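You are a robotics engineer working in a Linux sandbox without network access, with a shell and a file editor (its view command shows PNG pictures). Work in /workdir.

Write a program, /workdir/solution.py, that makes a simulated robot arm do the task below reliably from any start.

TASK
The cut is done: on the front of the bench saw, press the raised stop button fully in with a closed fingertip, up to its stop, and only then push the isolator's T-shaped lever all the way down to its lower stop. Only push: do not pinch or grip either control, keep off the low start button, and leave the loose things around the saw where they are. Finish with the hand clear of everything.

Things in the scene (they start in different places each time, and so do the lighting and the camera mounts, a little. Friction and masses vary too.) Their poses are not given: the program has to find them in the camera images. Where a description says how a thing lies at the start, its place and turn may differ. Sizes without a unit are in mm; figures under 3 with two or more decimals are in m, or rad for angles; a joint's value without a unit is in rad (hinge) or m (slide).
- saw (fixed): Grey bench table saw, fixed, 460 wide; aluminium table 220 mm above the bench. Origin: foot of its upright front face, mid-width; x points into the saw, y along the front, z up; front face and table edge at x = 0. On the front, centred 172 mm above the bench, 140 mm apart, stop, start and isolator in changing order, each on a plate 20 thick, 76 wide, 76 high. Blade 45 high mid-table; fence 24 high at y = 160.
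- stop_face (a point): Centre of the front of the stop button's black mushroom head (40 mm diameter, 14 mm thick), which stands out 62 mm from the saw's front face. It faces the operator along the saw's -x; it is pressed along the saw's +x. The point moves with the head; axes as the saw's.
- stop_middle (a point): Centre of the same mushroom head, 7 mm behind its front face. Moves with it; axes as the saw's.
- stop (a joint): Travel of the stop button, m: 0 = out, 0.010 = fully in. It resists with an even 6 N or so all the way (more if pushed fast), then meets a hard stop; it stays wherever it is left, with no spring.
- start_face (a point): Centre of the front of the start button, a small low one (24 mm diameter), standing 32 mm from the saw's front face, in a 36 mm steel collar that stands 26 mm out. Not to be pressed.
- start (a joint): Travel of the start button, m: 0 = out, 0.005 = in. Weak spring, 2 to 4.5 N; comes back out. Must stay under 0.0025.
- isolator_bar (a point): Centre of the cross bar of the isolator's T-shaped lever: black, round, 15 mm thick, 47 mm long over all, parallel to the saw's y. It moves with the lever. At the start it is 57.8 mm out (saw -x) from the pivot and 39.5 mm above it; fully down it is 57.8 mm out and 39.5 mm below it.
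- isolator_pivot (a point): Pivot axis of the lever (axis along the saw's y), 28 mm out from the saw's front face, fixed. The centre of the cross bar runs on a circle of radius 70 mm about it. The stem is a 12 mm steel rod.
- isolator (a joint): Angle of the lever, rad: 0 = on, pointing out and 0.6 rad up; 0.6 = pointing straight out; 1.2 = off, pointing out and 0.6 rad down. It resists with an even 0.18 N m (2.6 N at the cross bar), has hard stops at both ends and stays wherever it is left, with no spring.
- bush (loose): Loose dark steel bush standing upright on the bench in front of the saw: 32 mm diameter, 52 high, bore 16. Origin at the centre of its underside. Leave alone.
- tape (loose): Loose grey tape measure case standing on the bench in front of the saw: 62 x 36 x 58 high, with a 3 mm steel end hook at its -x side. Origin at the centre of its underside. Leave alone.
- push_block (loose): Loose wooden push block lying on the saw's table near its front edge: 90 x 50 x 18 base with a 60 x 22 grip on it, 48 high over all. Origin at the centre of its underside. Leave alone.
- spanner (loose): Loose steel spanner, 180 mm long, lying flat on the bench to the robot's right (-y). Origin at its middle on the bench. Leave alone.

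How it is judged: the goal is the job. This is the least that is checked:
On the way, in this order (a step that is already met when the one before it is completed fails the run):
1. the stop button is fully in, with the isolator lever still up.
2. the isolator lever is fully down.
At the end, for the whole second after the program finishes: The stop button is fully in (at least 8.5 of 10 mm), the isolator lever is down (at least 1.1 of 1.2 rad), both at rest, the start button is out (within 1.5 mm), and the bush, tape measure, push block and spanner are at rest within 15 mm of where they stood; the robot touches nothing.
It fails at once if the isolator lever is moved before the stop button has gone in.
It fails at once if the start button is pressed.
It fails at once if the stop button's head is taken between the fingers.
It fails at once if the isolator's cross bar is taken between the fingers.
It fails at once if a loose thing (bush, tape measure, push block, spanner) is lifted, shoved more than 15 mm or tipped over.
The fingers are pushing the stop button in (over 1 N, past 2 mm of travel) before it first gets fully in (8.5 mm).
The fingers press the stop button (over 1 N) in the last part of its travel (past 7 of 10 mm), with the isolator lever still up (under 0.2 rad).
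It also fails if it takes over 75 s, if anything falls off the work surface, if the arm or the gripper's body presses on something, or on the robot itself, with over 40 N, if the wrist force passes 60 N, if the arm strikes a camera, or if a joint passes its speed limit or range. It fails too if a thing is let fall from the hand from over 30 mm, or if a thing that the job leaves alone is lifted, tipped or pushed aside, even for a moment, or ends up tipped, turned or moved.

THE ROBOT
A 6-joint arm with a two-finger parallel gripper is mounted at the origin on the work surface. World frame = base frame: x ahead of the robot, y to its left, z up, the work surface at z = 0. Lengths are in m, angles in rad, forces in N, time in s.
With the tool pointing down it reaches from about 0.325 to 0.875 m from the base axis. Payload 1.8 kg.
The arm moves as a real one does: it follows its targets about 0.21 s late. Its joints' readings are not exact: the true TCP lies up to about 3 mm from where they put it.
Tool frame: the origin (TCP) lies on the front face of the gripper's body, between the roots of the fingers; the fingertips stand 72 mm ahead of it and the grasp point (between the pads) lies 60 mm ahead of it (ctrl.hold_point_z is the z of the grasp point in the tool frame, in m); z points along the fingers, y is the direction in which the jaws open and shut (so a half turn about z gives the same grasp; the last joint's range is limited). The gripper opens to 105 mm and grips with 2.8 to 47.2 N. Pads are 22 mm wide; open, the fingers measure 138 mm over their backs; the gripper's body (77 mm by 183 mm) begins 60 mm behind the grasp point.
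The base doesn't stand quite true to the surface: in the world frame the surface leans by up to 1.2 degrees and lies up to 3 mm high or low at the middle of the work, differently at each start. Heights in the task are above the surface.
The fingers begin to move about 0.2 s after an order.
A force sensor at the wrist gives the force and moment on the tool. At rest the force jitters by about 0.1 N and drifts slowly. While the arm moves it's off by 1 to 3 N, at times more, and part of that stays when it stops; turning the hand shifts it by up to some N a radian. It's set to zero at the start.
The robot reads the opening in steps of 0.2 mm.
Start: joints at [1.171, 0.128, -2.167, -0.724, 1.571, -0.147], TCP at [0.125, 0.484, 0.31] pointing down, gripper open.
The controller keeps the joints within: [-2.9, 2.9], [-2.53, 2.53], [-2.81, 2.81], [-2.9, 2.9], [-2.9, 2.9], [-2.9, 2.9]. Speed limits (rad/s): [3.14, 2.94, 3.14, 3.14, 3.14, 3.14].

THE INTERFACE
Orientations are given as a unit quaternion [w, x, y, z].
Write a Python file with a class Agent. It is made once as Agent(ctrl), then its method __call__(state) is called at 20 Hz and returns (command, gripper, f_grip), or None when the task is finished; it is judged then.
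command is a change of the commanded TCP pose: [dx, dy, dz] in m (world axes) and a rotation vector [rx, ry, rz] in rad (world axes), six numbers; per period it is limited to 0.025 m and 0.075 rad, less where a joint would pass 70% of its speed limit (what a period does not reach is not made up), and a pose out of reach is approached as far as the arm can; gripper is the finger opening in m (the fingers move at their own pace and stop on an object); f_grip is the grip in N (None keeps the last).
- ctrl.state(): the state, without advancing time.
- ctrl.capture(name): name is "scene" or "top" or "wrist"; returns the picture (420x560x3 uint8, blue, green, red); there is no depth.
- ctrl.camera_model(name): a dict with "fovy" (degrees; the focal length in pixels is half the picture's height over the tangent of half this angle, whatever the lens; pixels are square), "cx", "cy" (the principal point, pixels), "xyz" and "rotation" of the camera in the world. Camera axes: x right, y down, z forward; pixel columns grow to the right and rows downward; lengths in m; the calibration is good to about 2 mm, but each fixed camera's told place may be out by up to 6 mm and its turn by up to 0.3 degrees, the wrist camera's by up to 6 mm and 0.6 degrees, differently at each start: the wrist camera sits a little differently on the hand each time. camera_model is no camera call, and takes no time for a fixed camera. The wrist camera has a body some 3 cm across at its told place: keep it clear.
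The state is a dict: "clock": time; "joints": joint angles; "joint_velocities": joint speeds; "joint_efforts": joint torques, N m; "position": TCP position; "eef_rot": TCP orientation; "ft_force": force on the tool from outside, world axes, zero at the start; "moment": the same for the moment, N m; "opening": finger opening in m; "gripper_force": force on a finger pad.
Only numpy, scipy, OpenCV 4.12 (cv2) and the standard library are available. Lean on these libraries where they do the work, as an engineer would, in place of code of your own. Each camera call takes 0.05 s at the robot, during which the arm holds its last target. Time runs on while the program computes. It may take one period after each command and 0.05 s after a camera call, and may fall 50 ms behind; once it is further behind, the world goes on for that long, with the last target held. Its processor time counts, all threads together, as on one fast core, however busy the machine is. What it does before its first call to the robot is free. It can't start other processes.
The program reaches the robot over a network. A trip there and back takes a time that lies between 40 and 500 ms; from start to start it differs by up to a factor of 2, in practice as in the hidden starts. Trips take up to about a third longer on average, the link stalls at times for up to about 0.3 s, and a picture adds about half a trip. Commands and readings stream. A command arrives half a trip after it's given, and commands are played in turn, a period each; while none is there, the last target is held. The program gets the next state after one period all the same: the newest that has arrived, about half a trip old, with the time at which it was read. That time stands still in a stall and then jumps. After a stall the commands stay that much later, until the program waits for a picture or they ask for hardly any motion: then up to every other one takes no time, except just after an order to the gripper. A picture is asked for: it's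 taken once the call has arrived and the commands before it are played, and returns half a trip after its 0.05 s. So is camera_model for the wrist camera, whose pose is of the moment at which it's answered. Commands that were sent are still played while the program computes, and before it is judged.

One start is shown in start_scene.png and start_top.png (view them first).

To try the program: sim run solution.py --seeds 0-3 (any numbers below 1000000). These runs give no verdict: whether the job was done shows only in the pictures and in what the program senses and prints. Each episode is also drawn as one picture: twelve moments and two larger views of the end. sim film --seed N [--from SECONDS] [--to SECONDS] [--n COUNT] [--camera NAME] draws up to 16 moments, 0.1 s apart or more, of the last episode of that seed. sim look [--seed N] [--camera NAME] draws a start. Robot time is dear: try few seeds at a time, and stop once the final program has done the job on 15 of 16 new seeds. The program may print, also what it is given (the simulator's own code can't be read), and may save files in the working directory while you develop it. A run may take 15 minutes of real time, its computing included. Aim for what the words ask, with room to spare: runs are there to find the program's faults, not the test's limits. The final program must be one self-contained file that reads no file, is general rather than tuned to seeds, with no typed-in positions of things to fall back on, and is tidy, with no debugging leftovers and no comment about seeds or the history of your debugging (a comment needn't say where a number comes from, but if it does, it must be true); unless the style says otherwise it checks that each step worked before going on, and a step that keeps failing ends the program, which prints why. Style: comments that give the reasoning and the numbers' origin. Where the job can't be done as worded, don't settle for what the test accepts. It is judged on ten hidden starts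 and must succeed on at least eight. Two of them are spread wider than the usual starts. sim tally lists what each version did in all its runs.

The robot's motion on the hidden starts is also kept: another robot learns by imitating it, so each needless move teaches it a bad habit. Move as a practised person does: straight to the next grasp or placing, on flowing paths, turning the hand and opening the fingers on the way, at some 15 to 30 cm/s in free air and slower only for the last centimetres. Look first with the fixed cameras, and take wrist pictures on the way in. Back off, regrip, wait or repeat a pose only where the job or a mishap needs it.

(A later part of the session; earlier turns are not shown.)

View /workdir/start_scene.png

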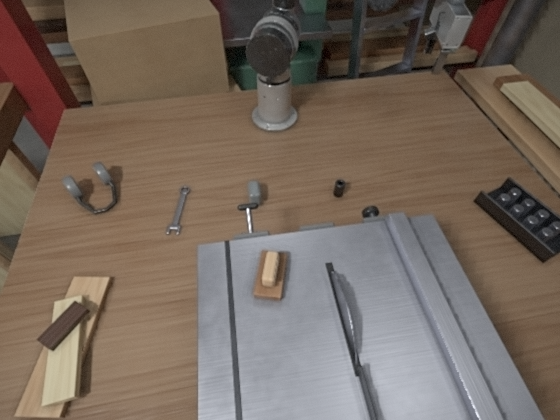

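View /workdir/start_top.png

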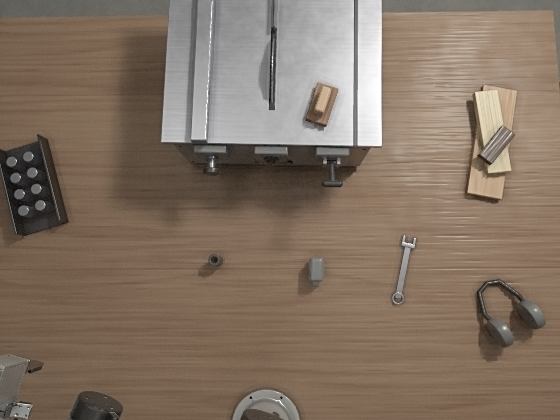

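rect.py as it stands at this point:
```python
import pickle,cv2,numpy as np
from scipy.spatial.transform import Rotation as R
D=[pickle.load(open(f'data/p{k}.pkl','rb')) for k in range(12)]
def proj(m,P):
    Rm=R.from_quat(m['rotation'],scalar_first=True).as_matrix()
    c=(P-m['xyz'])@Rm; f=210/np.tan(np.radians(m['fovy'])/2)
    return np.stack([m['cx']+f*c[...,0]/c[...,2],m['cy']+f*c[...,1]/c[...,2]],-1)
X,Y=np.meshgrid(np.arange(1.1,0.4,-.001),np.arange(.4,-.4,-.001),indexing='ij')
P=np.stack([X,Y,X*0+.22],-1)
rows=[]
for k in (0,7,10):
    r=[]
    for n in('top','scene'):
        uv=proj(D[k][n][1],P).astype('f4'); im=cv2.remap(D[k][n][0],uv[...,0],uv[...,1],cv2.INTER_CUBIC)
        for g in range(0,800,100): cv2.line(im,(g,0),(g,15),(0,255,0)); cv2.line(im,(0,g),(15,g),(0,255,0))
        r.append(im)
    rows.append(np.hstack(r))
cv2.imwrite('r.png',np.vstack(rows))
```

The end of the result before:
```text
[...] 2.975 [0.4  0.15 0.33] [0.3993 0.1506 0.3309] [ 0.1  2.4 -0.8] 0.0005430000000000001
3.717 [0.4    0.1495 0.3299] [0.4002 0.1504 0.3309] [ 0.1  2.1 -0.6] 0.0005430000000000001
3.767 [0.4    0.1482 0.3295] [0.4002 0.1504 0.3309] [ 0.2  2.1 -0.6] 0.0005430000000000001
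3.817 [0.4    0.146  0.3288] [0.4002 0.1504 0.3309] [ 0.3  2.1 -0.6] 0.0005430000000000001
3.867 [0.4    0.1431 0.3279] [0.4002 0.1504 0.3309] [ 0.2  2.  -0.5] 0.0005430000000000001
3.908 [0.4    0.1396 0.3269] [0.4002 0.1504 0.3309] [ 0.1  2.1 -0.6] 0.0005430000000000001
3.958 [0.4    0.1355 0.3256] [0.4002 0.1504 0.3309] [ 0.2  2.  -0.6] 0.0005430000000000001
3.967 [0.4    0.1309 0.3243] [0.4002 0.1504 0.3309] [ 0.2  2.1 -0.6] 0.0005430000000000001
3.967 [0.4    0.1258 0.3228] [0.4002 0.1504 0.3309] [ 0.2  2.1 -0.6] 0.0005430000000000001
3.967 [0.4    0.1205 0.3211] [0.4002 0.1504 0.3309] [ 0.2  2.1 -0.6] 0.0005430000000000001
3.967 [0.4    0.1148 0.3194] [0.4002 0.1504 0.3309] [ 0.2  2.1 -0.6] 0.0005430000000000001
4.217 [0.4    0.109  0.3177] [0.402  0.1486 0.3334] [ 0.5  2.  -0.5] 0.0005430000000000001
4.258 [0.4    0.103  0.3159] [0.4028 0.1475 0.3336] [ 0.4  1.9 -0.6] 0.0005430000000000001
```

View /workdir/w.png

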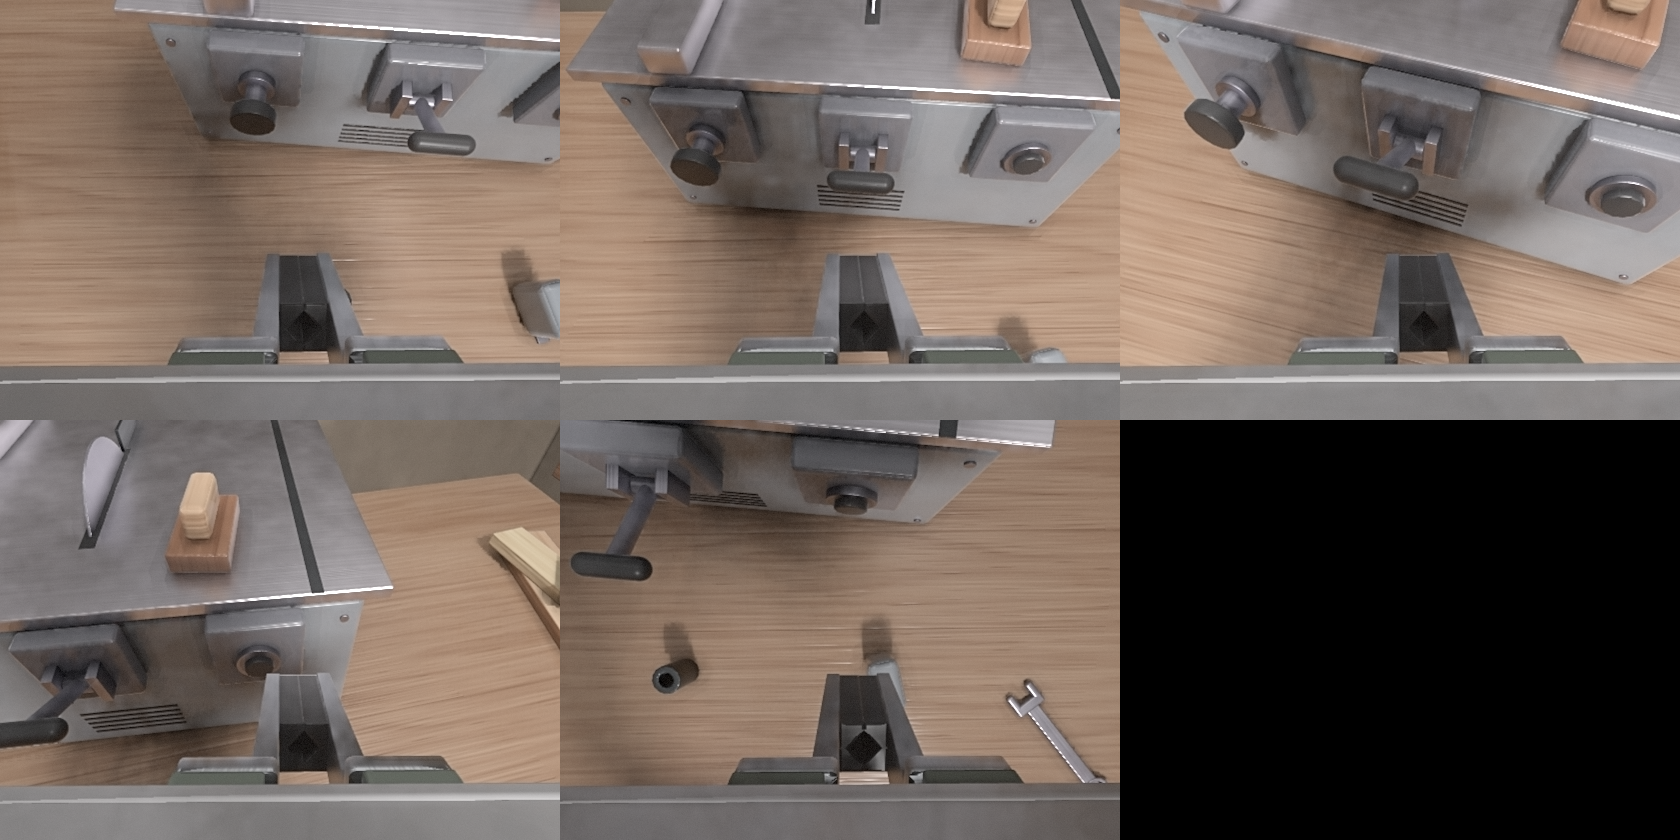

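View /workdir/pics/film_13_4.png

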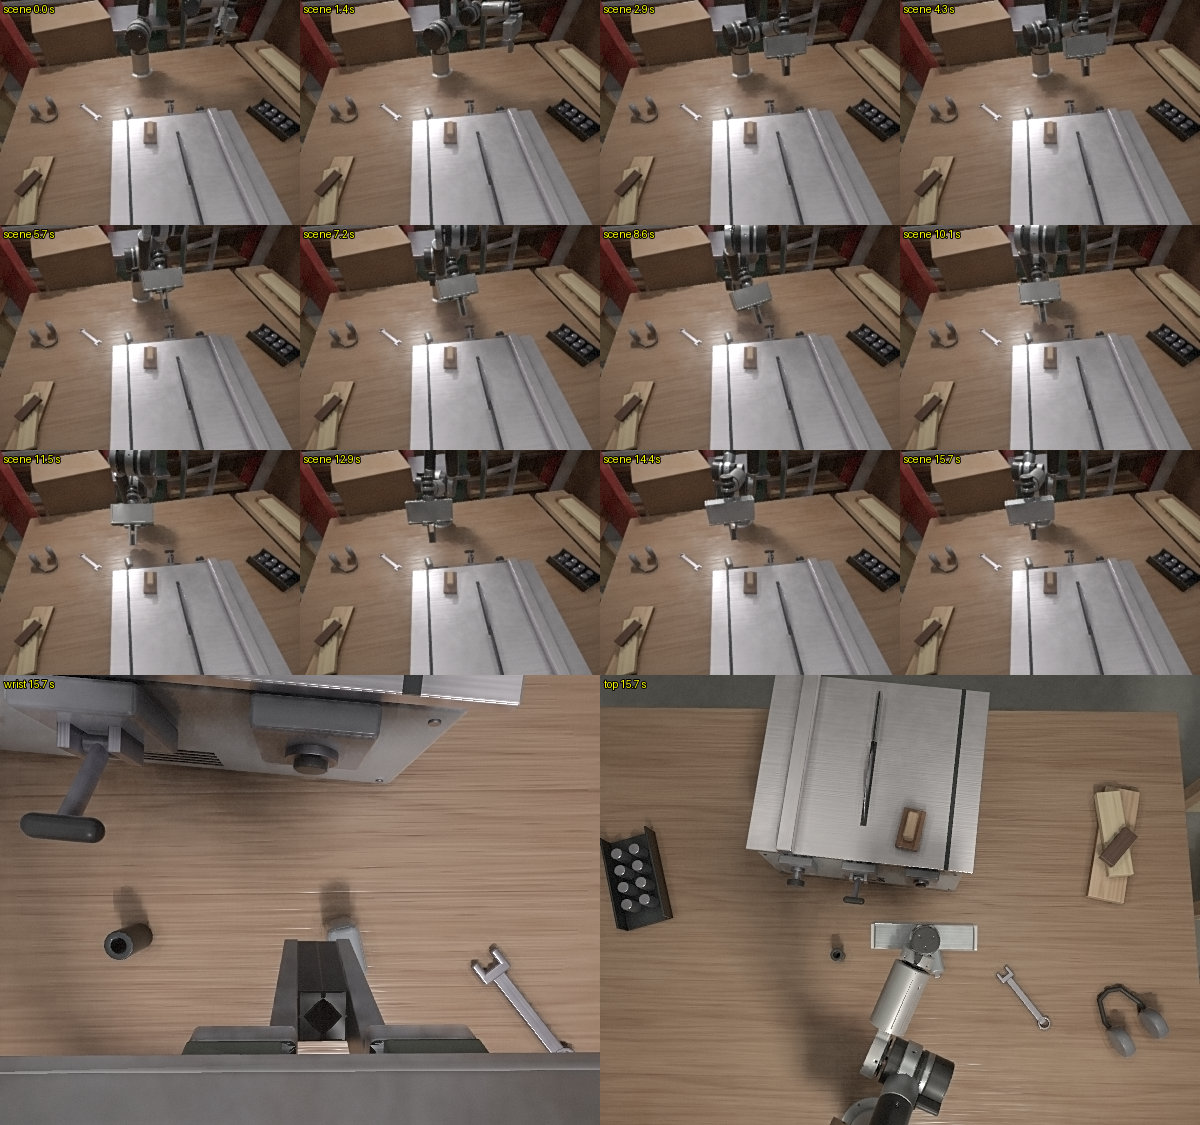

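```bash
cd /workdir; cat > ik.py <<'E'
import numpy as np
from scipy.spatial.transform import Rotation as R
def ori(yaw,p):
    p=np.radians(p)
    return R.from_euler('z',yaw).as_matrix()@np.array([[np.sin(p),0,np.cos(p)],[0,-1,0],[np.cos(p),0,-np.sin(p)]])
def ik(P,M):
    z=M[:,2]; w=P-.1446*z
    q1=np.arctan2(w[1],w[0])-np.arcsin(.0732/np.hypot(*w[:2]))
    Rz=R.from_euler('z',-q1).as_matrix(); w=Rz@w; z=Rz@z
    d=np.cross([0,1,0],z); d/=np.linalg.norm(d); d*=np.sign(d[0])
    a=np.arctan2(d[0],d[2]); u=w-.2038*d; r,h=u[0],u[2]-.277
    c=(r*r+h*h-.3937**2-.3212**2)/(2*.3937*.3212)
    e=np.arccos(np.clip(c,-1,1)); q2=np.arctan2(r,h)-np.arctan2(.3212*np.sin(e),.3937+.3212*np.cos(e))
    return np.array([q1,q2,-e,a-q2-e,u[0],u[2]])
if __name__=='__main__':
  print(ik(np.array([.44,0,.251]),ori(.25,45)))
  for name,sx,sz in(('standoff',-.10,.18),('lever top',-.09,.23),('lever low',-.09,.135)):
    for p in (45,55,60,65,70,80,90):
      out=[]
      for X in (.48,.52,.58,.68):
        Q=[]
        for Y in(-.12,0,.12):
          for yaw in(-.3,0,.3):
            for s in(-.14,0,.14):
              M=ori(yaw,p); tip=np.array([X,Y,0])+R.from_euler('z',yaw).apply([sx,s,sz])
              Q.append(ik(tip-.072*M[:,2],M))
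        Q=np.array(Q); out.append('%.2f %.2f z%.2f'%(Q[:,2].min(),Q[:,3].min(),Q[:,5].min()))
      print(name,p,' | '.join(out))
E
python3 ik.py
cat > vis0.py <<'E'
import pickle,cv2,numpy as np
from scipy.spatial.transform import Rotation as R
from rect import D,proj
from scipy.optimize import minimize
E

```

```text
[-0.28985091  0.93478046 -2.64906872 -2.72204938  0.17925215  0.22055908]
standoff 45 -3.14 -4.90 z0.19 | -3.02 -3.86 z0.19 | -2.79 -3.08 z0.19 | -2.47 -2.58 z0.19
standoff 55 -3.14 -4.35 z0.24 | -3.06 -3.32 z0.24 | -2.80 -2.67 z0.24 | -2.47 -2.23 z0.24
standoff 60 -3.14 -3.83 z0.27 | -3.00 -2.93 z0.27 | -2.77 -2.41 z0.27 | -2.45 -2.03 z0.27
standoff 65 -3.14 -3.35 z0.29 | -2.94 -2.51 z0.29 | -2.73 -2.14 z0.29 | -2.41 -1.83 z0.29
standoff 70 -3.03 -2.46 z0.31 | -2.87 -2.10 z0.31 | -2.68 -1.87 z0.31 | -2.37 -1.63 z0.31
standoff 80 -2.84 -1.50 z0.36 | -2.73 -1.47 z0.36 | -2.56 -1.39 z0.36 | -2.26 -1.25 z0.36
standoff 90 -2.68 -1.02 z0.40 | -2.58 -1.02 z0.40 | -2.42 -1.00 z0.40 | -2.12 -0.90 z0.40
lever top 45 -3.14 -4.49 z0.24 | -3.10 -3.62 z0.24 | -2.80 -2.82 z0.24 | -2.47 -2.40 z0.24
lever top 55 -3.14 -3.50 z0.29 | -2.97 -2.71 z0.29 | -2.76 -2.32 z0.29 | -2.44 -2.02 z0.29
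lever top 60 -3.07 -2.75 z0.32 | -2.90 -2.29 z0.32 | -2.71 -2.05 z0.32 | -2.40 -1.82 z0.32
lever top 65 -2.96 -2.03 z0.34 | -2.83 -1.91 z0.34 | -2.65 -1.79 z0.34 | -2.36 -1.62 z0.34
lever top 70 -2.87 -1.60 z0.36 | -2.77 -1.60 z0.36 | -2.60 -1.55 z0.36 | -2.30 -1.42 z0.36
lever top 80 -2.71 -1.13 z0.41 | -2.62 -1.13 z0.41 | -2.46 -1.12 z0.41 | -2.18 -1.05 z0.41
lever top 90 -2.55 -0.77 z0.45 | -2.46 -0.77 z0.45 | -2.31 -0.77 z0.45 | -2.03 -0.72 z0.45
lever low 45 -2.96 -4.14 z0.14 | -2.85 -3.57 z0.14 | -2.68 -3.11 z0.14 | -2.39 -2.65 z0.14
lever low 55 -3.14 -4.46 z0.20 | -2.93 -3.29 z0.20 | -2.73 -2.80 z0.20 | -2.41 -2.33 z0.20
lever low 60 -3.14 -4.07 z0.22 | -2.93 -3.08 z0.22 | -2.72 -2.59 z0.22 | -2.41 -2.15 z0.22
lever low 65 -3.14 -3.67 z0.25 | -2.91 -2.79 z0.25 | -2.70 -2.35 z0.25 | -2.38 -1.96 z0.25
lever low 70 -3.06 -3.01 z0.27 | -2.87 -2.45 z0.27 | -2.67 -2.10 z0.27 | -2.35 -1.77 z0.27
lever low 80 -2.89 -1.98 z0.31 | -2.76 -1.79 z0.31 | -2.57 -1.62 z0.31 | -2.26 -1.39 z0.31
lever low 90 -2.74 -1.34 z0.35 | -2.62 -1.29 z0.35 | -2.44 -1.19 z0.35 | -2.13 -1.03 z0.35
```

```bash
cd /workdir; cat > vis.py <<'E'
import cv2, numpy as np
from scipy.spatial.transform import Rotation
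from scipy.optimize import least_squares
from scipy.ndimage import map_coordinates

TABLE_Z=0.220; HALF=0.245; SLOT_Y=-0.185
class View:
    def __init__(s,pic,m):
        s.pic=pic.astype(np.float32); s.pos=np.asarray(m['xyz']); s.rot=Rotation.from_quat(m['rotation'],scalar_first=True).as_matrix()
        s.f=pic.shape[0]/2/np.tan(np.radians(m['fovy'])/2); s.c=np.array([m['cx'],m['cy']])
    def project(s,P):
        c=(P-s.pos)@s.rot
        return s.c+s.f*c[...,:2]/c[...,2:]
def to_world(pose,P):
    return P@Rotation.from_euler('z',pose[3]).as_matrix().T+pose[:3]
E
cat > t1.py <<'E'
import pickle
from vis import *
D=[pickle.load(open(f'data/p{k}.pkl','rb')) for k in range(12)]
rows=[]
for k in (0,3,6,7,8,10):
    r=[]
    for n in ('top','scene'):
        im=cv2.GaussianBlur(D[k][n][0].astype('f4'),(0,0),.8)+8
        ch=(im[...,2]-im[...,0])/im.sum(2)
        r.append(np.clip(ch*800+40,0,255).astype('u1'))
    rows.append(np.hstack(r))
cv2.imwrite('c.png',np.hstack([np.vstack(rows[:3]),np.vstack(rows[3:])]))
E
python3 t1.py
```

View /workdir/c.png

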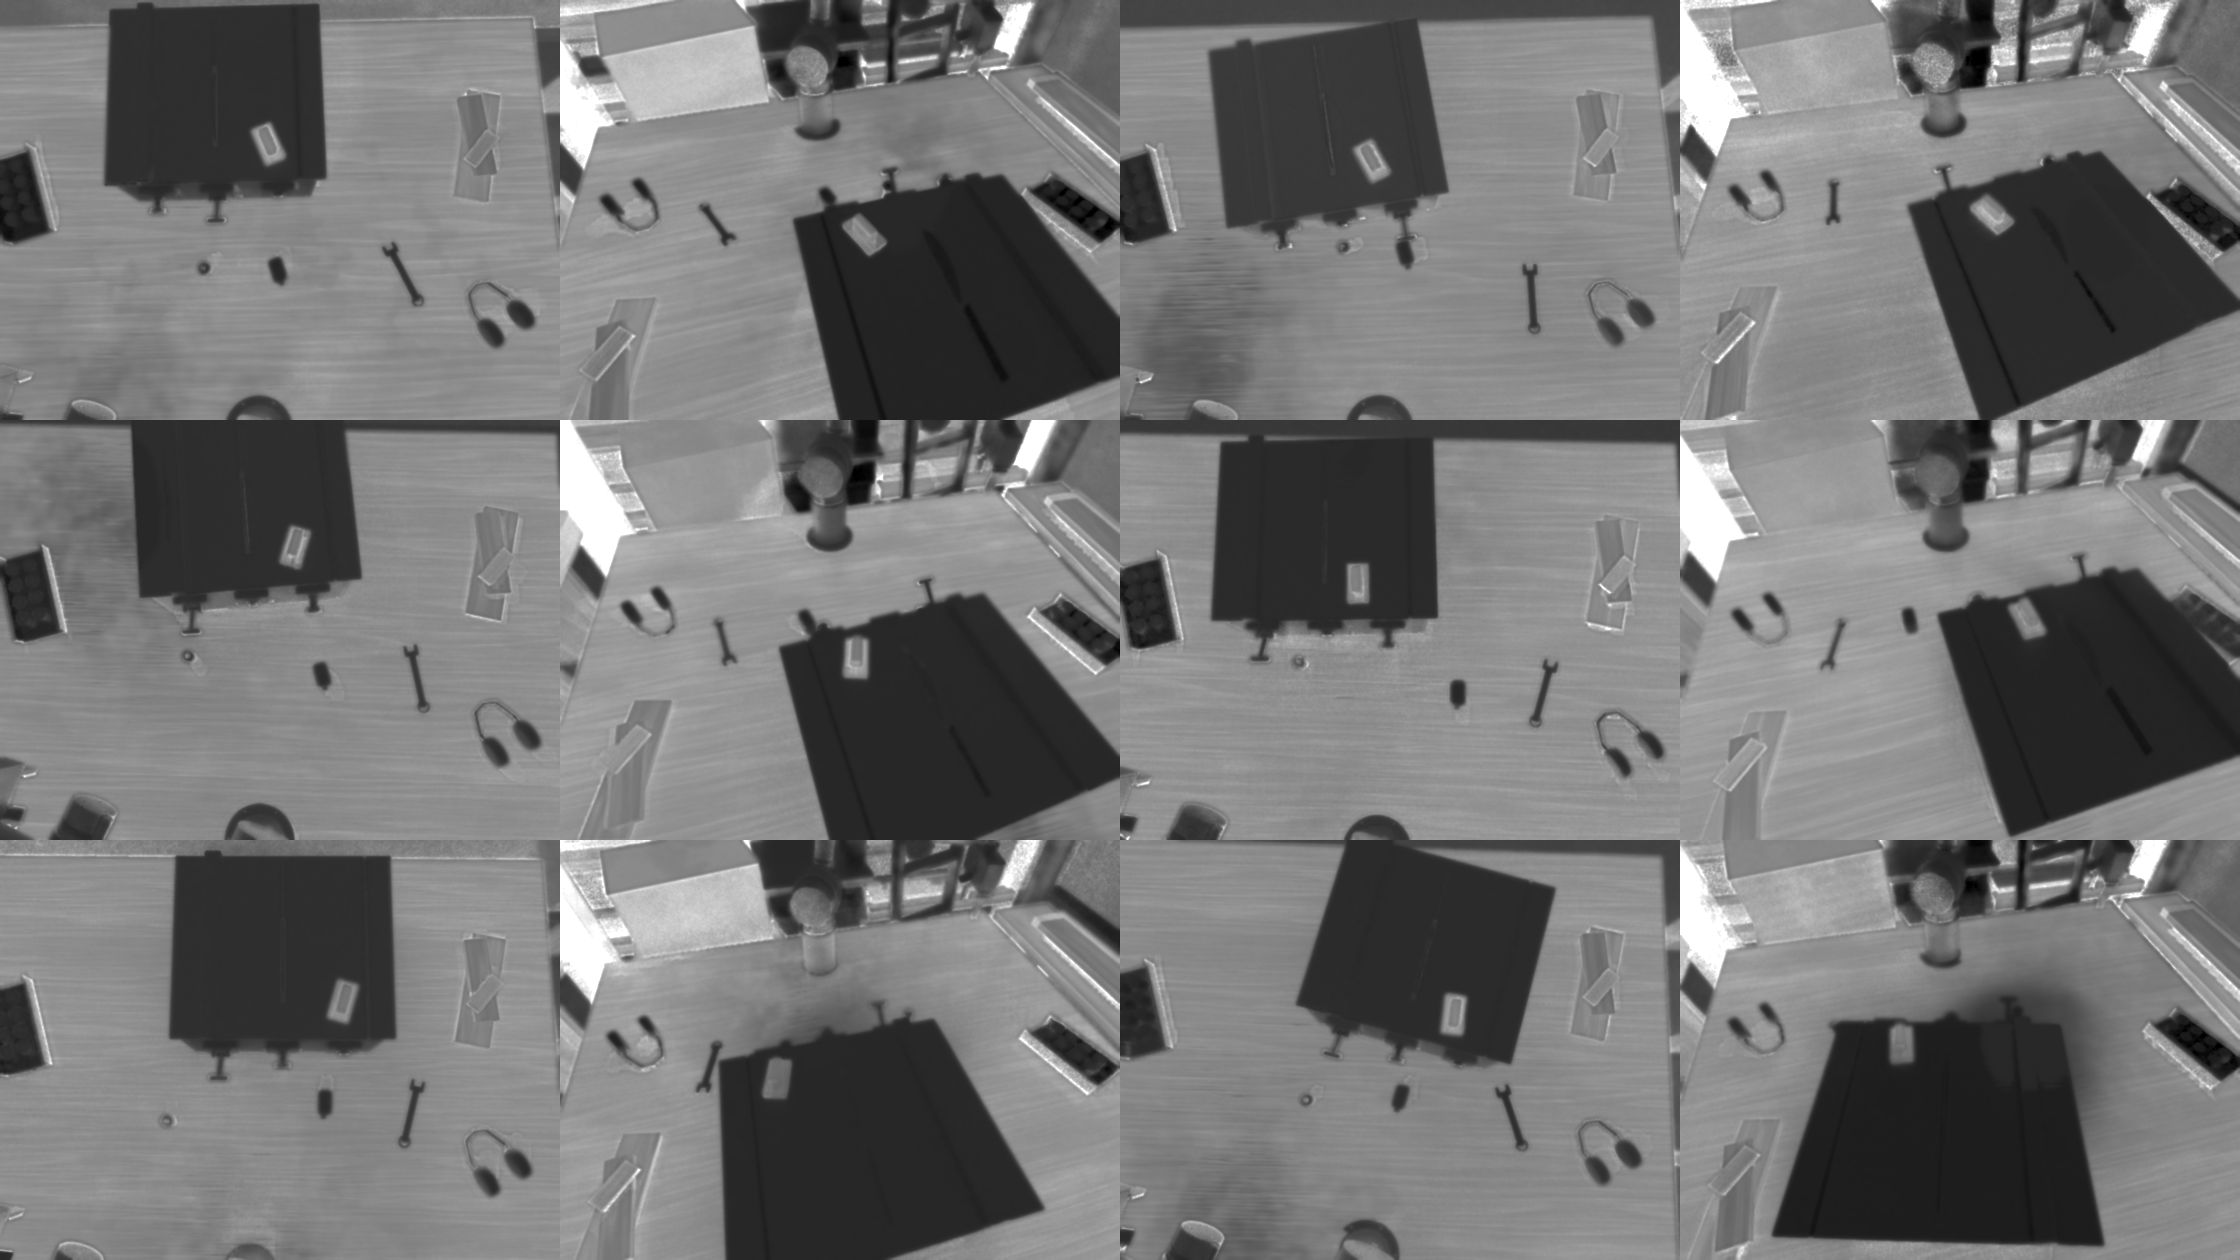

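```bash
cd /workdir; cat > vis.py <<'E'
import itertools
import cv2, numpy as np
from scipy.spatial.transform import Rotation
from scipy.optimize import least_squares

TABLE_Z=0.220; TABLE_HALF=0.245
CONTROL_Z=.172; SLOTS=(-.14,0,.14)
class View:
    def __init__(self, picture, model):
        self.place = np.asarray(model["xyz"], float)
        self.axes = Rotation.from_quat(model["rotation"], scalar_first=True).as_matrix()
        self.focal = picture.shape[0] / 2 / np.tan(np.radians(model["fovy"]) / 2)
        self.centre = np.array([model["cx"], model["cy"]])
        bgr = cv2.GaussianBlur(picture.astype(np.float32), (0, 0), 0.7) + 8
        total = bgr.sum(axis=2)
        self.brightness = np.log(total)
        self.greyness = -8 * (bgr[..., 2] - bgr[..., 0]) / total
    def sample(self, image, points):
        local = (points - self.place) @ self.axes
        uv = (self.centre + self.focal * local[..., :2] / local[..., 2:]).astype(np.float32)
        return cv2.remap(image, uv[..., 0], uv[..., 1], cv2.INTER_LINEAR,
                         borderMode=cv2.BORDER_CONSTANT, borderValue=float("nan"))
class Saw:
    def __init__(s,x,y,z,yaw):
        s.origin=np.array([x,y,z]); s.yaw=yaw; s.axes=Rotation.from_euler('z',yaw).as_matrix()
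    def to_world(s,p): return np.asarray(p)@s.axes.T+s.origin
    def from_world(s,p): return (p-s.origin)@s.axes

def outline(h=None):
    h=h or TABLE_HALF
    pts=[];nrm=[]
    for x in np.arange(.01,.26,.008):
        for s in(-1,1): pts.append((x,s*h,TABLE_Z)); nrm.append((0,-s,0))
    for y in np.arange(-.236,.24,.008):
        if abs(y-.16)>.03: pts.append((0,y,TABLE_Z)); nrm.append((1,0,0))
    return np.array(pts),np.array(nrm,float)

def search(view):
    cell=.004
    metal=view.brightness+view.greyness
    gx,gy=np.meshgrid(np.arange(.25,1.15,cell),np.arange(-.75,.75,cell),indexing='ij')
    grid=np.stack([gx,gy,np.full_like(gx,TABLE_Z)],-1)
    pts,nrm=outline()
    ij=np.round((pts[:,:2]+[0,TABLE_HALF])/cell).astype(int); front=nrm[:,0]>0
    kf=np.zeros(ij.max(0)+1,'f4');ks=kf.copy()
    kf[tuple(ij[front].T)]=1; ks[tuple(ij[~front].T)]=nrm[~front,1]
    best=(-1,None)
    for yaw in np.radians(np.arange(-40,40.1,1.5)):
        fr=Saw(0,0,0,yaw); plan=view.sample(metal,fr.to_world(grid))
        dx,dy=[np.clip(np.nan_to_num(g),-.3,.3) for g in np.gradient(plan)]
        sc=(cv2.matchTemplate(dx,kf,cv2.TM_CCORR)+cv2.matchTemplate(dy,ks,cv2.TM_CCORR))/len(pts)/.3
        i=np.unravel_index(sc.argmax(),sc.shape)
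        if sc[i]>best[0]: best=(sc[i],Saw(*fr.to_world([gx[i],gy[i]+TABLE_HALF,0]),yaw))
    return best

def edges(view,saw,reach):
    pts,nrm=outline(); off=np.arange(-reach,reach+1e-6,.0005)
    P=saw.to_world(pts[:,None]+off[None,:,None]*nrm[:,None])
    prof=view.sample(view.brightness+view.greyness,P)
    step=prof[:,8:]-prof[:,:-8]
    ok=np.isfinite(step).all(1); step=np.nan_to_num(step); k=step.argmax(1)
    ok&=(step.max(1)>.15)&(k>0)&(k<step.shape[1]-1)
    return P[np.arange(len(P)),k+4][ok],pts[ok],nrm[ok]

def fit(view,saw,reach):
    for r in (reach,.007):
        P,pts,nrm=edges(view,saw,r)
        def res(v):
            return ((Saw(v[0],v[1],0,v[2]).from_world(P)-pts)*nrm).sum(1)+v[3]*abs(nrm[:,1])
        o=least_squares(res,[*saw.origin[:2],saw.yaw,0],loss='soft_l1',f_scale=.0007,x_scale=.001)
        saw=Saw(o.x[0],o.x[1],0,o.x[2])
    return saw,o.x[3],(abs(o.fun)<.0015).sum()/len(outline()[0])

def box(x,y,z):
    return np.array(list(itertools.product(x,y,z)))
def identify(view,saw):
    def grey(x,ys,z,slot):
        p=saw.to_world(box(x,np.array(ys)+slot,[z]))[None]
        return np.median(view.sample(view.greyness,p)),np.median(view.sample(view.brightness,p))
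    out=[]
    for s in SLOTS:
        bar=np.subtract(grey([-.088,-.0858,-.084],[-.016,-.012,-.008,0,.008,.012,.016],.2115,s),grey([-.09,-.08],[-.05,-.04,.04,.05],.2115,s))
        head=np.subtract(grey([-.058,-.055,-.052],[-.015,-.012,.012,.015],.180,s),grey([-.06,-.055],[-.05,-.04,.04,.05],.180,s))
        out.append((bar[0]-bar[1],head[0]-head[1]))
    return np.array(out)
E
cat > t2.py <<'E'
import pickle,time,glob
from vis import *
np.set_printoptions(precision=2,suppress=True,linewidth=200)
T=[]
for k in range(12):
    d=pickle.load(open(f'data/p{k}.pkl','rb'))
    top,sc=View(*d['top']),View(*d['scene'])
    t=time.time();q,s0=search(top);t=time.time()-t
    s1,w1,g1=fit(top,s0,.012); s2,w2,g2=fit(sc,s1,.025)
    print(k,'%.2f q%.2f'%(t,q),s1.origin[:2]*1e3,'%.1f'%np.degrees(s1.yaw),'w %.1f %.1f g %.2f %.2f'%(w1*1e3,w2*1e3,g1,g2),'d',(s2.origin-s1.origin)[:2]*1e3,'%.2f'%np.degrees(s2.yaw-s1.yaw),identify(top,s1).T.tolist().__repr__()[:0],identify(top,s1).T.ravel())
    gx,gy=np.meshgrid(np.arange(.03,-.13,-.001),np.arange(.26,-.26,-.001),indexing='ij')
    im=top.sample(d['top'][0],s1.to_world(np.stack([gx,gy,gx*0+.2115],-1)))
    for s in SLOTS: cv2.circle(im,(int(260-s*1000),116),1,(0,255,0))
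    T.append(im)
cv2.imwrite('c.png',np.hstack([np.vstack(T[:6]),np.vstack(T[6:])]))
E
python3 t2.py
```

View /workdir/c.png

```text
0 1.03 q0.82 [583.55  87.9 ] 0.5 w 3.1 2.2 g 0.98 0.62 d [ 8.32 -9.83] -0.32  [ 0.    0.85 -0.    0.01  0.08  1.01]
1 1.10 q0.74 [ 1401.64 -9641.86] 4.8 w 0.0 0.0 g 0.41 0.00 d [0. 0.] 0.00  [nan nan nan nan nan nan]
2 0.79 q0.72 [572.26 451.72] -0.4 w 0.0 0.0 g 0.42 0.01 d [-11.37   0.07] -0.15  [-0.01  0.15   nan -0.05  0.13   nan]
3 1.05 q0.73 [587.85  29.79] 6.3 w -3.5 4.0 g 0.49 0.46 d [ 1.9  -4.72] 0.30  [-0.01  0.02  0.68  0.41  0.04  0.39]
4 0.78 q0.80 [650.64  15.15] -0.4 w 4.1 3.1 g 0.91 0.44 d [ 1.09 -1.29] 1.38  [1.07 0.01 0.01 0.1  0.94 0.01]
5 0.83 q0.81 [611.01  34.95] -5.9 w 3.1 1.6 g 0.99 0.46 d [-2.99  5.9 ] 0.27  [ 0.    1.01  0.01 -0.01  0.06  0.93]
6 0.79 q0.70 [551.61 -78.32] 0.7 w 4.3 6.1 g 0.77 0.53 d [0.24 0.37] 0.25  [-0.06 -0.01  0.75  0.01  0.8   0.07]
7 0.79 q0.85 [531.4   75.56] 7.9 w 3.4 4.0 g 0.97 0.62 d [-9.74  1.01] 0.11  [1.22 1.08 0.   0.05 0.09 0.83]
8 0.79 q0.75 [  604.01 -1886.5 ] 2.1 w 0.0 0.0 g 0.45 0.00 d [0. 0.] 0.00  [nan nan nan nan nan nan]
9 0.81 q0.80 [566.    87.85] 15.8 w 4.5 2.0 g 0.69 0.71 d [ 7.8  -1.89] 0.02  [0.03 0.01 1.14 0.01 0.95 0.08]
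10 0.80 q0.86 [537.1  -80.12] -14.2 w 3.9 3.9 g 0.97 0.71 d [-0.25  5.02] 0.44  [-0.01 -0.08  0.76 -0.01  0.78  0.08]
11 0.79 q0.83 [582.68 -76.3 ] -7.3 w 3.9 3.3 g 0.98 0.91 d [ 5.29 -2.64] -0.40  [0.01 1.05 0.01 0.93 0.11 0.01]
```

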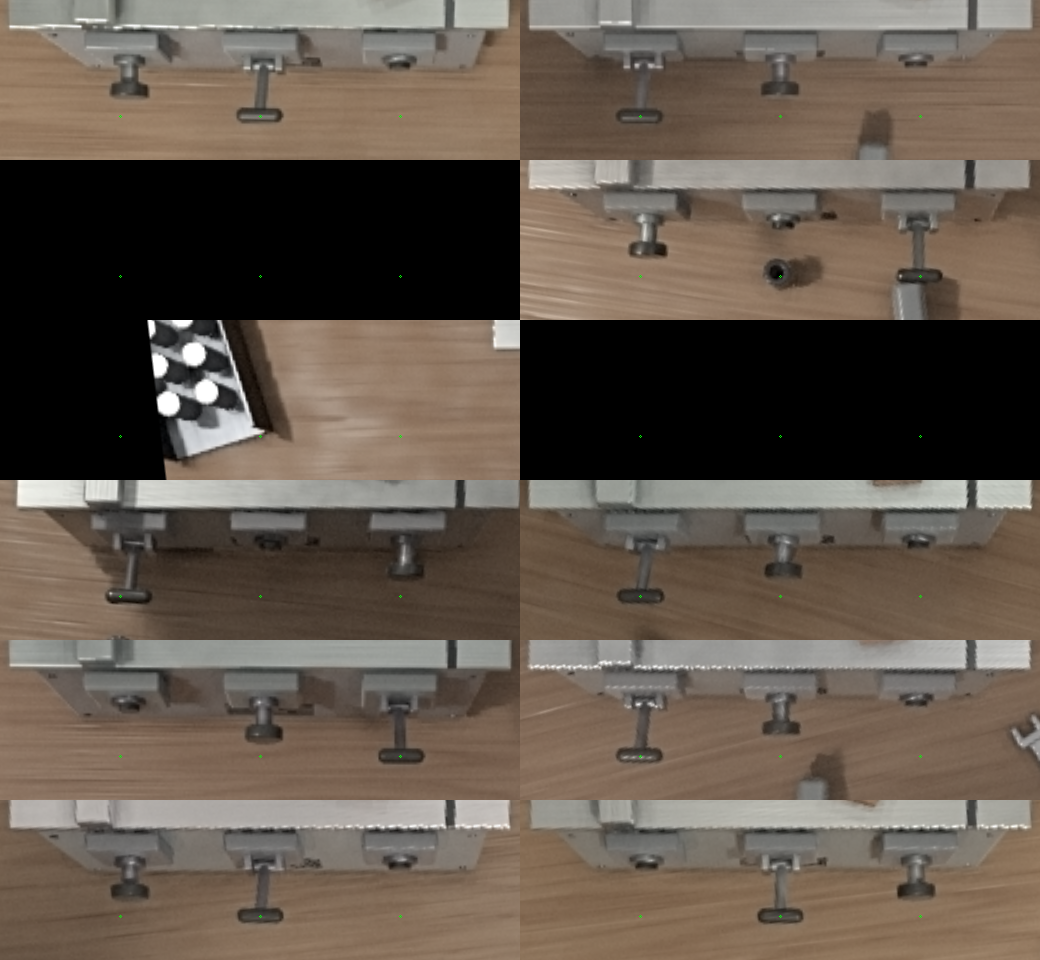

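```bash
cd /workdir; python3 - <<'E'
s=open('vis.py').read()
s=s.replace('TABLE_HALF=0.245','TABLE_HALF=0.249')
a=s.index('def search');b=s.index('def edges')
s=s[:a]+'''def search(view):
    cell=.005
    metal=view.brightness+view.greyness
    gx,gy=np.meshgrid(np.arange(.3,1.1,cell),np.arange(-.8,.8,cell),indexing='ij')
    grid=np.stack([gx,gy,np.full_like(gx,TABLE_Z)],-1)
    half,side=round(TABLE_HALF/cell),round(.25/cell)
    best=(-1,None)
    for yaw in np.radians(np.arange(-36,36.1,2)):
        fr=Saw(0,0,0,yaw); plan=view.sample(metal,fr.to_world(grid))
        dx,dy=[cv2.GaussianBlur(np.clip(np.nan_to_num(g),-.3,.3),(0,0),1) for g in np.gradient(plan)]
        front=cv2.blur(dx,(2*half,1)); along=cv2.blur(dy,(1,side),anchor=(0,0))
        sc=np.cbrt(front.clip(0)*np.roll(along,half,1).clip(0)*np.roll(-along,-half,1).clip(0))
        i=np.unravel_index(sc.argmax(),sc.shape)
        if sc[i]>best[0]: best=(sc[i],Saw(*fr.to_world([gx[i],gy[i],0]),yaw))
    return best

'''+s[b:]
s=s.replace("fr.to_world(grid)","(grid.reshape(-1,3)@fr.axes.T).reshape(grid.shape)")
open('vis.py','w').write(s)
E
OMP_NUM_THREADS=1 python3 t2.py
```

```text
0 0.31 q0.20 [583.59  87.9 ] 0.5 w -0.9 -1.3 g 0.99 0.66 d [ 8.41 -9.7 ] -0.17  [ 0.    0.85 -0.    0.01  0.08  1.01]
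1 0.28 q0.21 [590.39  16.29] 4.8 w 2.2 1.2 g 0.97 0.44 d [-15.4   -3.05] 0.92  [1.06 0.01 0.02 0.06 0.95 0.01]
2 0.29 q0.22 [568.97 -33.47] -0.2 w 1.9 1.3 g 0.98 0.84 d [-6.1   0.93] 0.81  [0.13 0.17 1.14 0.08 0.77 0.05]
3 0.30 q0.23 [588.68  21.54] 6.3 w 1.7 1.1 g 0.99 0.76 d [1.09 3.74] 0.30  [-0.01  0.03  0.86  0.77  0.04  0.31]
4 0.28 q0.23 [650.61  15.07] -0.4 w 0.2 3.0 g 0.97 0.85 d [ 1.34 -0.78] 1.02  [1.07 0.01 0.01 0.1  0.94 0.01]
5 0.29 q0.21 [611.   34.9] -5.9 w -0.9 1.7 g 0.99 0.98 d [-3.19  3.13] 0.24  [ 0.    1.    0.01 -0.01  0.06  0.93]
6 0.29 q0.20 [551.63 -78.18] 0.7 w 0.7 1.6 g 0.95 0.95 d [0.23 2.57] 0.11  [-0.06 -0.01  0.75  0.01  0.81  0.07]
7 0.30 q0.21 [531.44  75.65] 7.9 w -0.6 0.8 g 0.97 0.91 d [-9.75  0.86] 0.10  [1.22 1.08 0.   0.04 0.09 0.83]
8 0.30 q0.24 [529.67 118.98] 2.2 w 2.5 3.8 g 0.97 0.40 d [-4.95  6.58] 0.48  [-0.   -0.16  0.88  0.76  0.04  0.14]
9 0.30 q0.22 [565.99  87.8 ] 15.8 w 0.9 -2.0 g 0.99 0.71 d [ 8.02 -1.71] -0.01  [0.03 0.01 1.14 0.01 0.95 0.08]
10 0.29 q0.21 [537.19 -80.1 ] -14.2 w -0.1 0.6 g 0.99 0.76 d [-0.07  5.37] 0.39  [-0.01 -0.08  0.76 -0.01  0.78  0.08]
11 0.30 q0.21 [582.75 -76.29] -7.3 w -0.2 -0.6 g 0.99 0.91 d [ 5.21 -2.69] -0.36  [0.02 1.05 0.01 0.94 0.11 0.01]
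```

```bash
cd /workdir; sed -i 's/TABLE_HALF=0.249/TABLE_HALF=0.250/' vis.py; (cat vis.py; cat <<'E'
import pickle
R=Rotation
def ori(yaw,p):
    p=np.radians(p)
    return R.from_euler('z',yaw)*R.from_matrix(np.array([[np.sin(p),0,np.cos(p)],[0,-1,0],[np.cos(p),0,-np.sin(p)]]))
class Agent:
    def __init__(s, ctrl):
        s.c=ctrl; s.log=[]; s.pics=[]; s.g=s.run(); s.tag=''
    def go(s,p,r):
        c=np.r_[p-s.p,(r*s.r.inv()).as_rotvec()]; s.p,s.r=p,r
        return c
    def move(s,p,r,n):
        p0,r0=s.p,s.r; rv=(r*r0.inv()).as_rotvec()
        for i in range(1,n+1):
            u=i/n;u=u*u*(3-2*u)
            yield s.go(p0+u*(p-p0),R.from_rotvec(rv*u)*r0)
    def pic(s):
        for i in range(10): yield np.zeros(6)
        s.pics.append((s.c.capture('wrist'),s.c.camera_model('wrist'),s.c.state()))
    def run(s):
        st=s.c.state(); s.p=st['position'].copy(); s.r=R.from_quat(st['eef_rot'],scalar_first=True)
        d={n:(s.c.capture(n),s.c.camera_model(n)) for n in('top','scene')}
        top=View(*d['top']); saw=fit(top,search(top)[1],.012)[0]; I=identify(top,saw)
        ys=SLOTS[I[:,1].argmax()]; yl=SLOTS[I[:,0].argmax()]; print(saw.origin,saw.yaw,ys,yl)
        r=ori(saw.yaw,68); N=np.array([.011,0,.072]); W=lambda p,r,o:saw.to_world(p)-r.apply(o)
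        yield from s.move(W([-.13,ys,.24],r,N),r,55)
        yield from s.pic()
        yield from s.move(W([-.08,ys,.172],r,N),r,16)
        yield from s.pic()
        s.tag='press'; f0=s.st['ft_force']; x=-.08
        while (f0-s.st['ft_force'])@saw.axes[:,0]<12 and x<-.035:
            x+=.0004 if x<-.06 else .0002; yield s.go(W([x,ys,.172],r,N),r)
        for i in range(20): yield np.zeros(6)
        dx=saw.from_world(s.st['position']+r.apply(N))[0]+.052; print('dx',dx)
        s.tag=''
        yield from s.move(W([-.09,ys,.19],r,N),r,14)
        yield from s.move(W([-.10,ys,.25],r,N),r,14)
        r=ori(saw.yaw,80); N=np.array([0,0,.072])
        def L(a): return np.array([dx-.028-.07*np.cos(.6-a)+.003-.0075*a,yl,.172+.07*np.sin(.6-a)+.0075])
        t0=(L(.001)-L(0))/.001;t1=(L(1.2)-L(1.199))/.001
        path=lambda a:L(np.clip(a,0,1.2))+min(a,0)*t0+max(a-1.2,0)*t1
        yield from s.move(W(path(-.35),r,N),r,30)
        yield from s.pic()
        s.tag='lever'; a=-.35; f0=s.st['ft_force']
        while np.linalg.norm(f0-s.st['ft_force'])<12 and a<1.45:
            a+=.02 if a<1 else .003; yield s.go(W(path(a),r,N),r)
        print('a',a)
        for i in range(10): yield np.zeros(6)
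        yield from s.pic()
        s.tag=''
        yield from s.move(W([-.13,yl,.22],r,N),r,20)
        yield from s.pic()
        pickle.dump((s.log,s.pics,d,saw.origin,saw.yaw,ys,yl),open('exp_%d.pkl'%(saw.origin[0]*1000),'wb'))
    def __call__(s, st):
        s.st=st
        s.log.append((st,getattr(s,'p',None),s.tag))
        c=next(s.g,None)
        return None if c is None else (c,0.0,20)
E
) > exp.py; sim run exp.py --seeds 4; ls
```

```text
seed 4: ran (29.93 s, 0.09 s of it while the program computed)
  peaks (forces smoothed over 0.04 s; joint_speed as a share of its limit): {'wrist_N': 39.79, 'joint_speed': 0.18}
  printed:
    [0.61100167 0.03489594 0.        ] -0.1034374610648773 0.14 0
    dx 0.0034789935596164848
    a 1.2079999999999935
seed 4 drawn, picture: /workdir/pics/film_14_4.png
1 run
c.png
data
exp.py
exp_611.pkl
ik.py
kin.pkl
kin.py
m_scene.png
m_top.png
mont.py
pics
probe.py
probe2.py
r.png
rect.py
start_scene.png
start_top.png
t1.py
t2.py
vis.py
vis0.py
w.png
```

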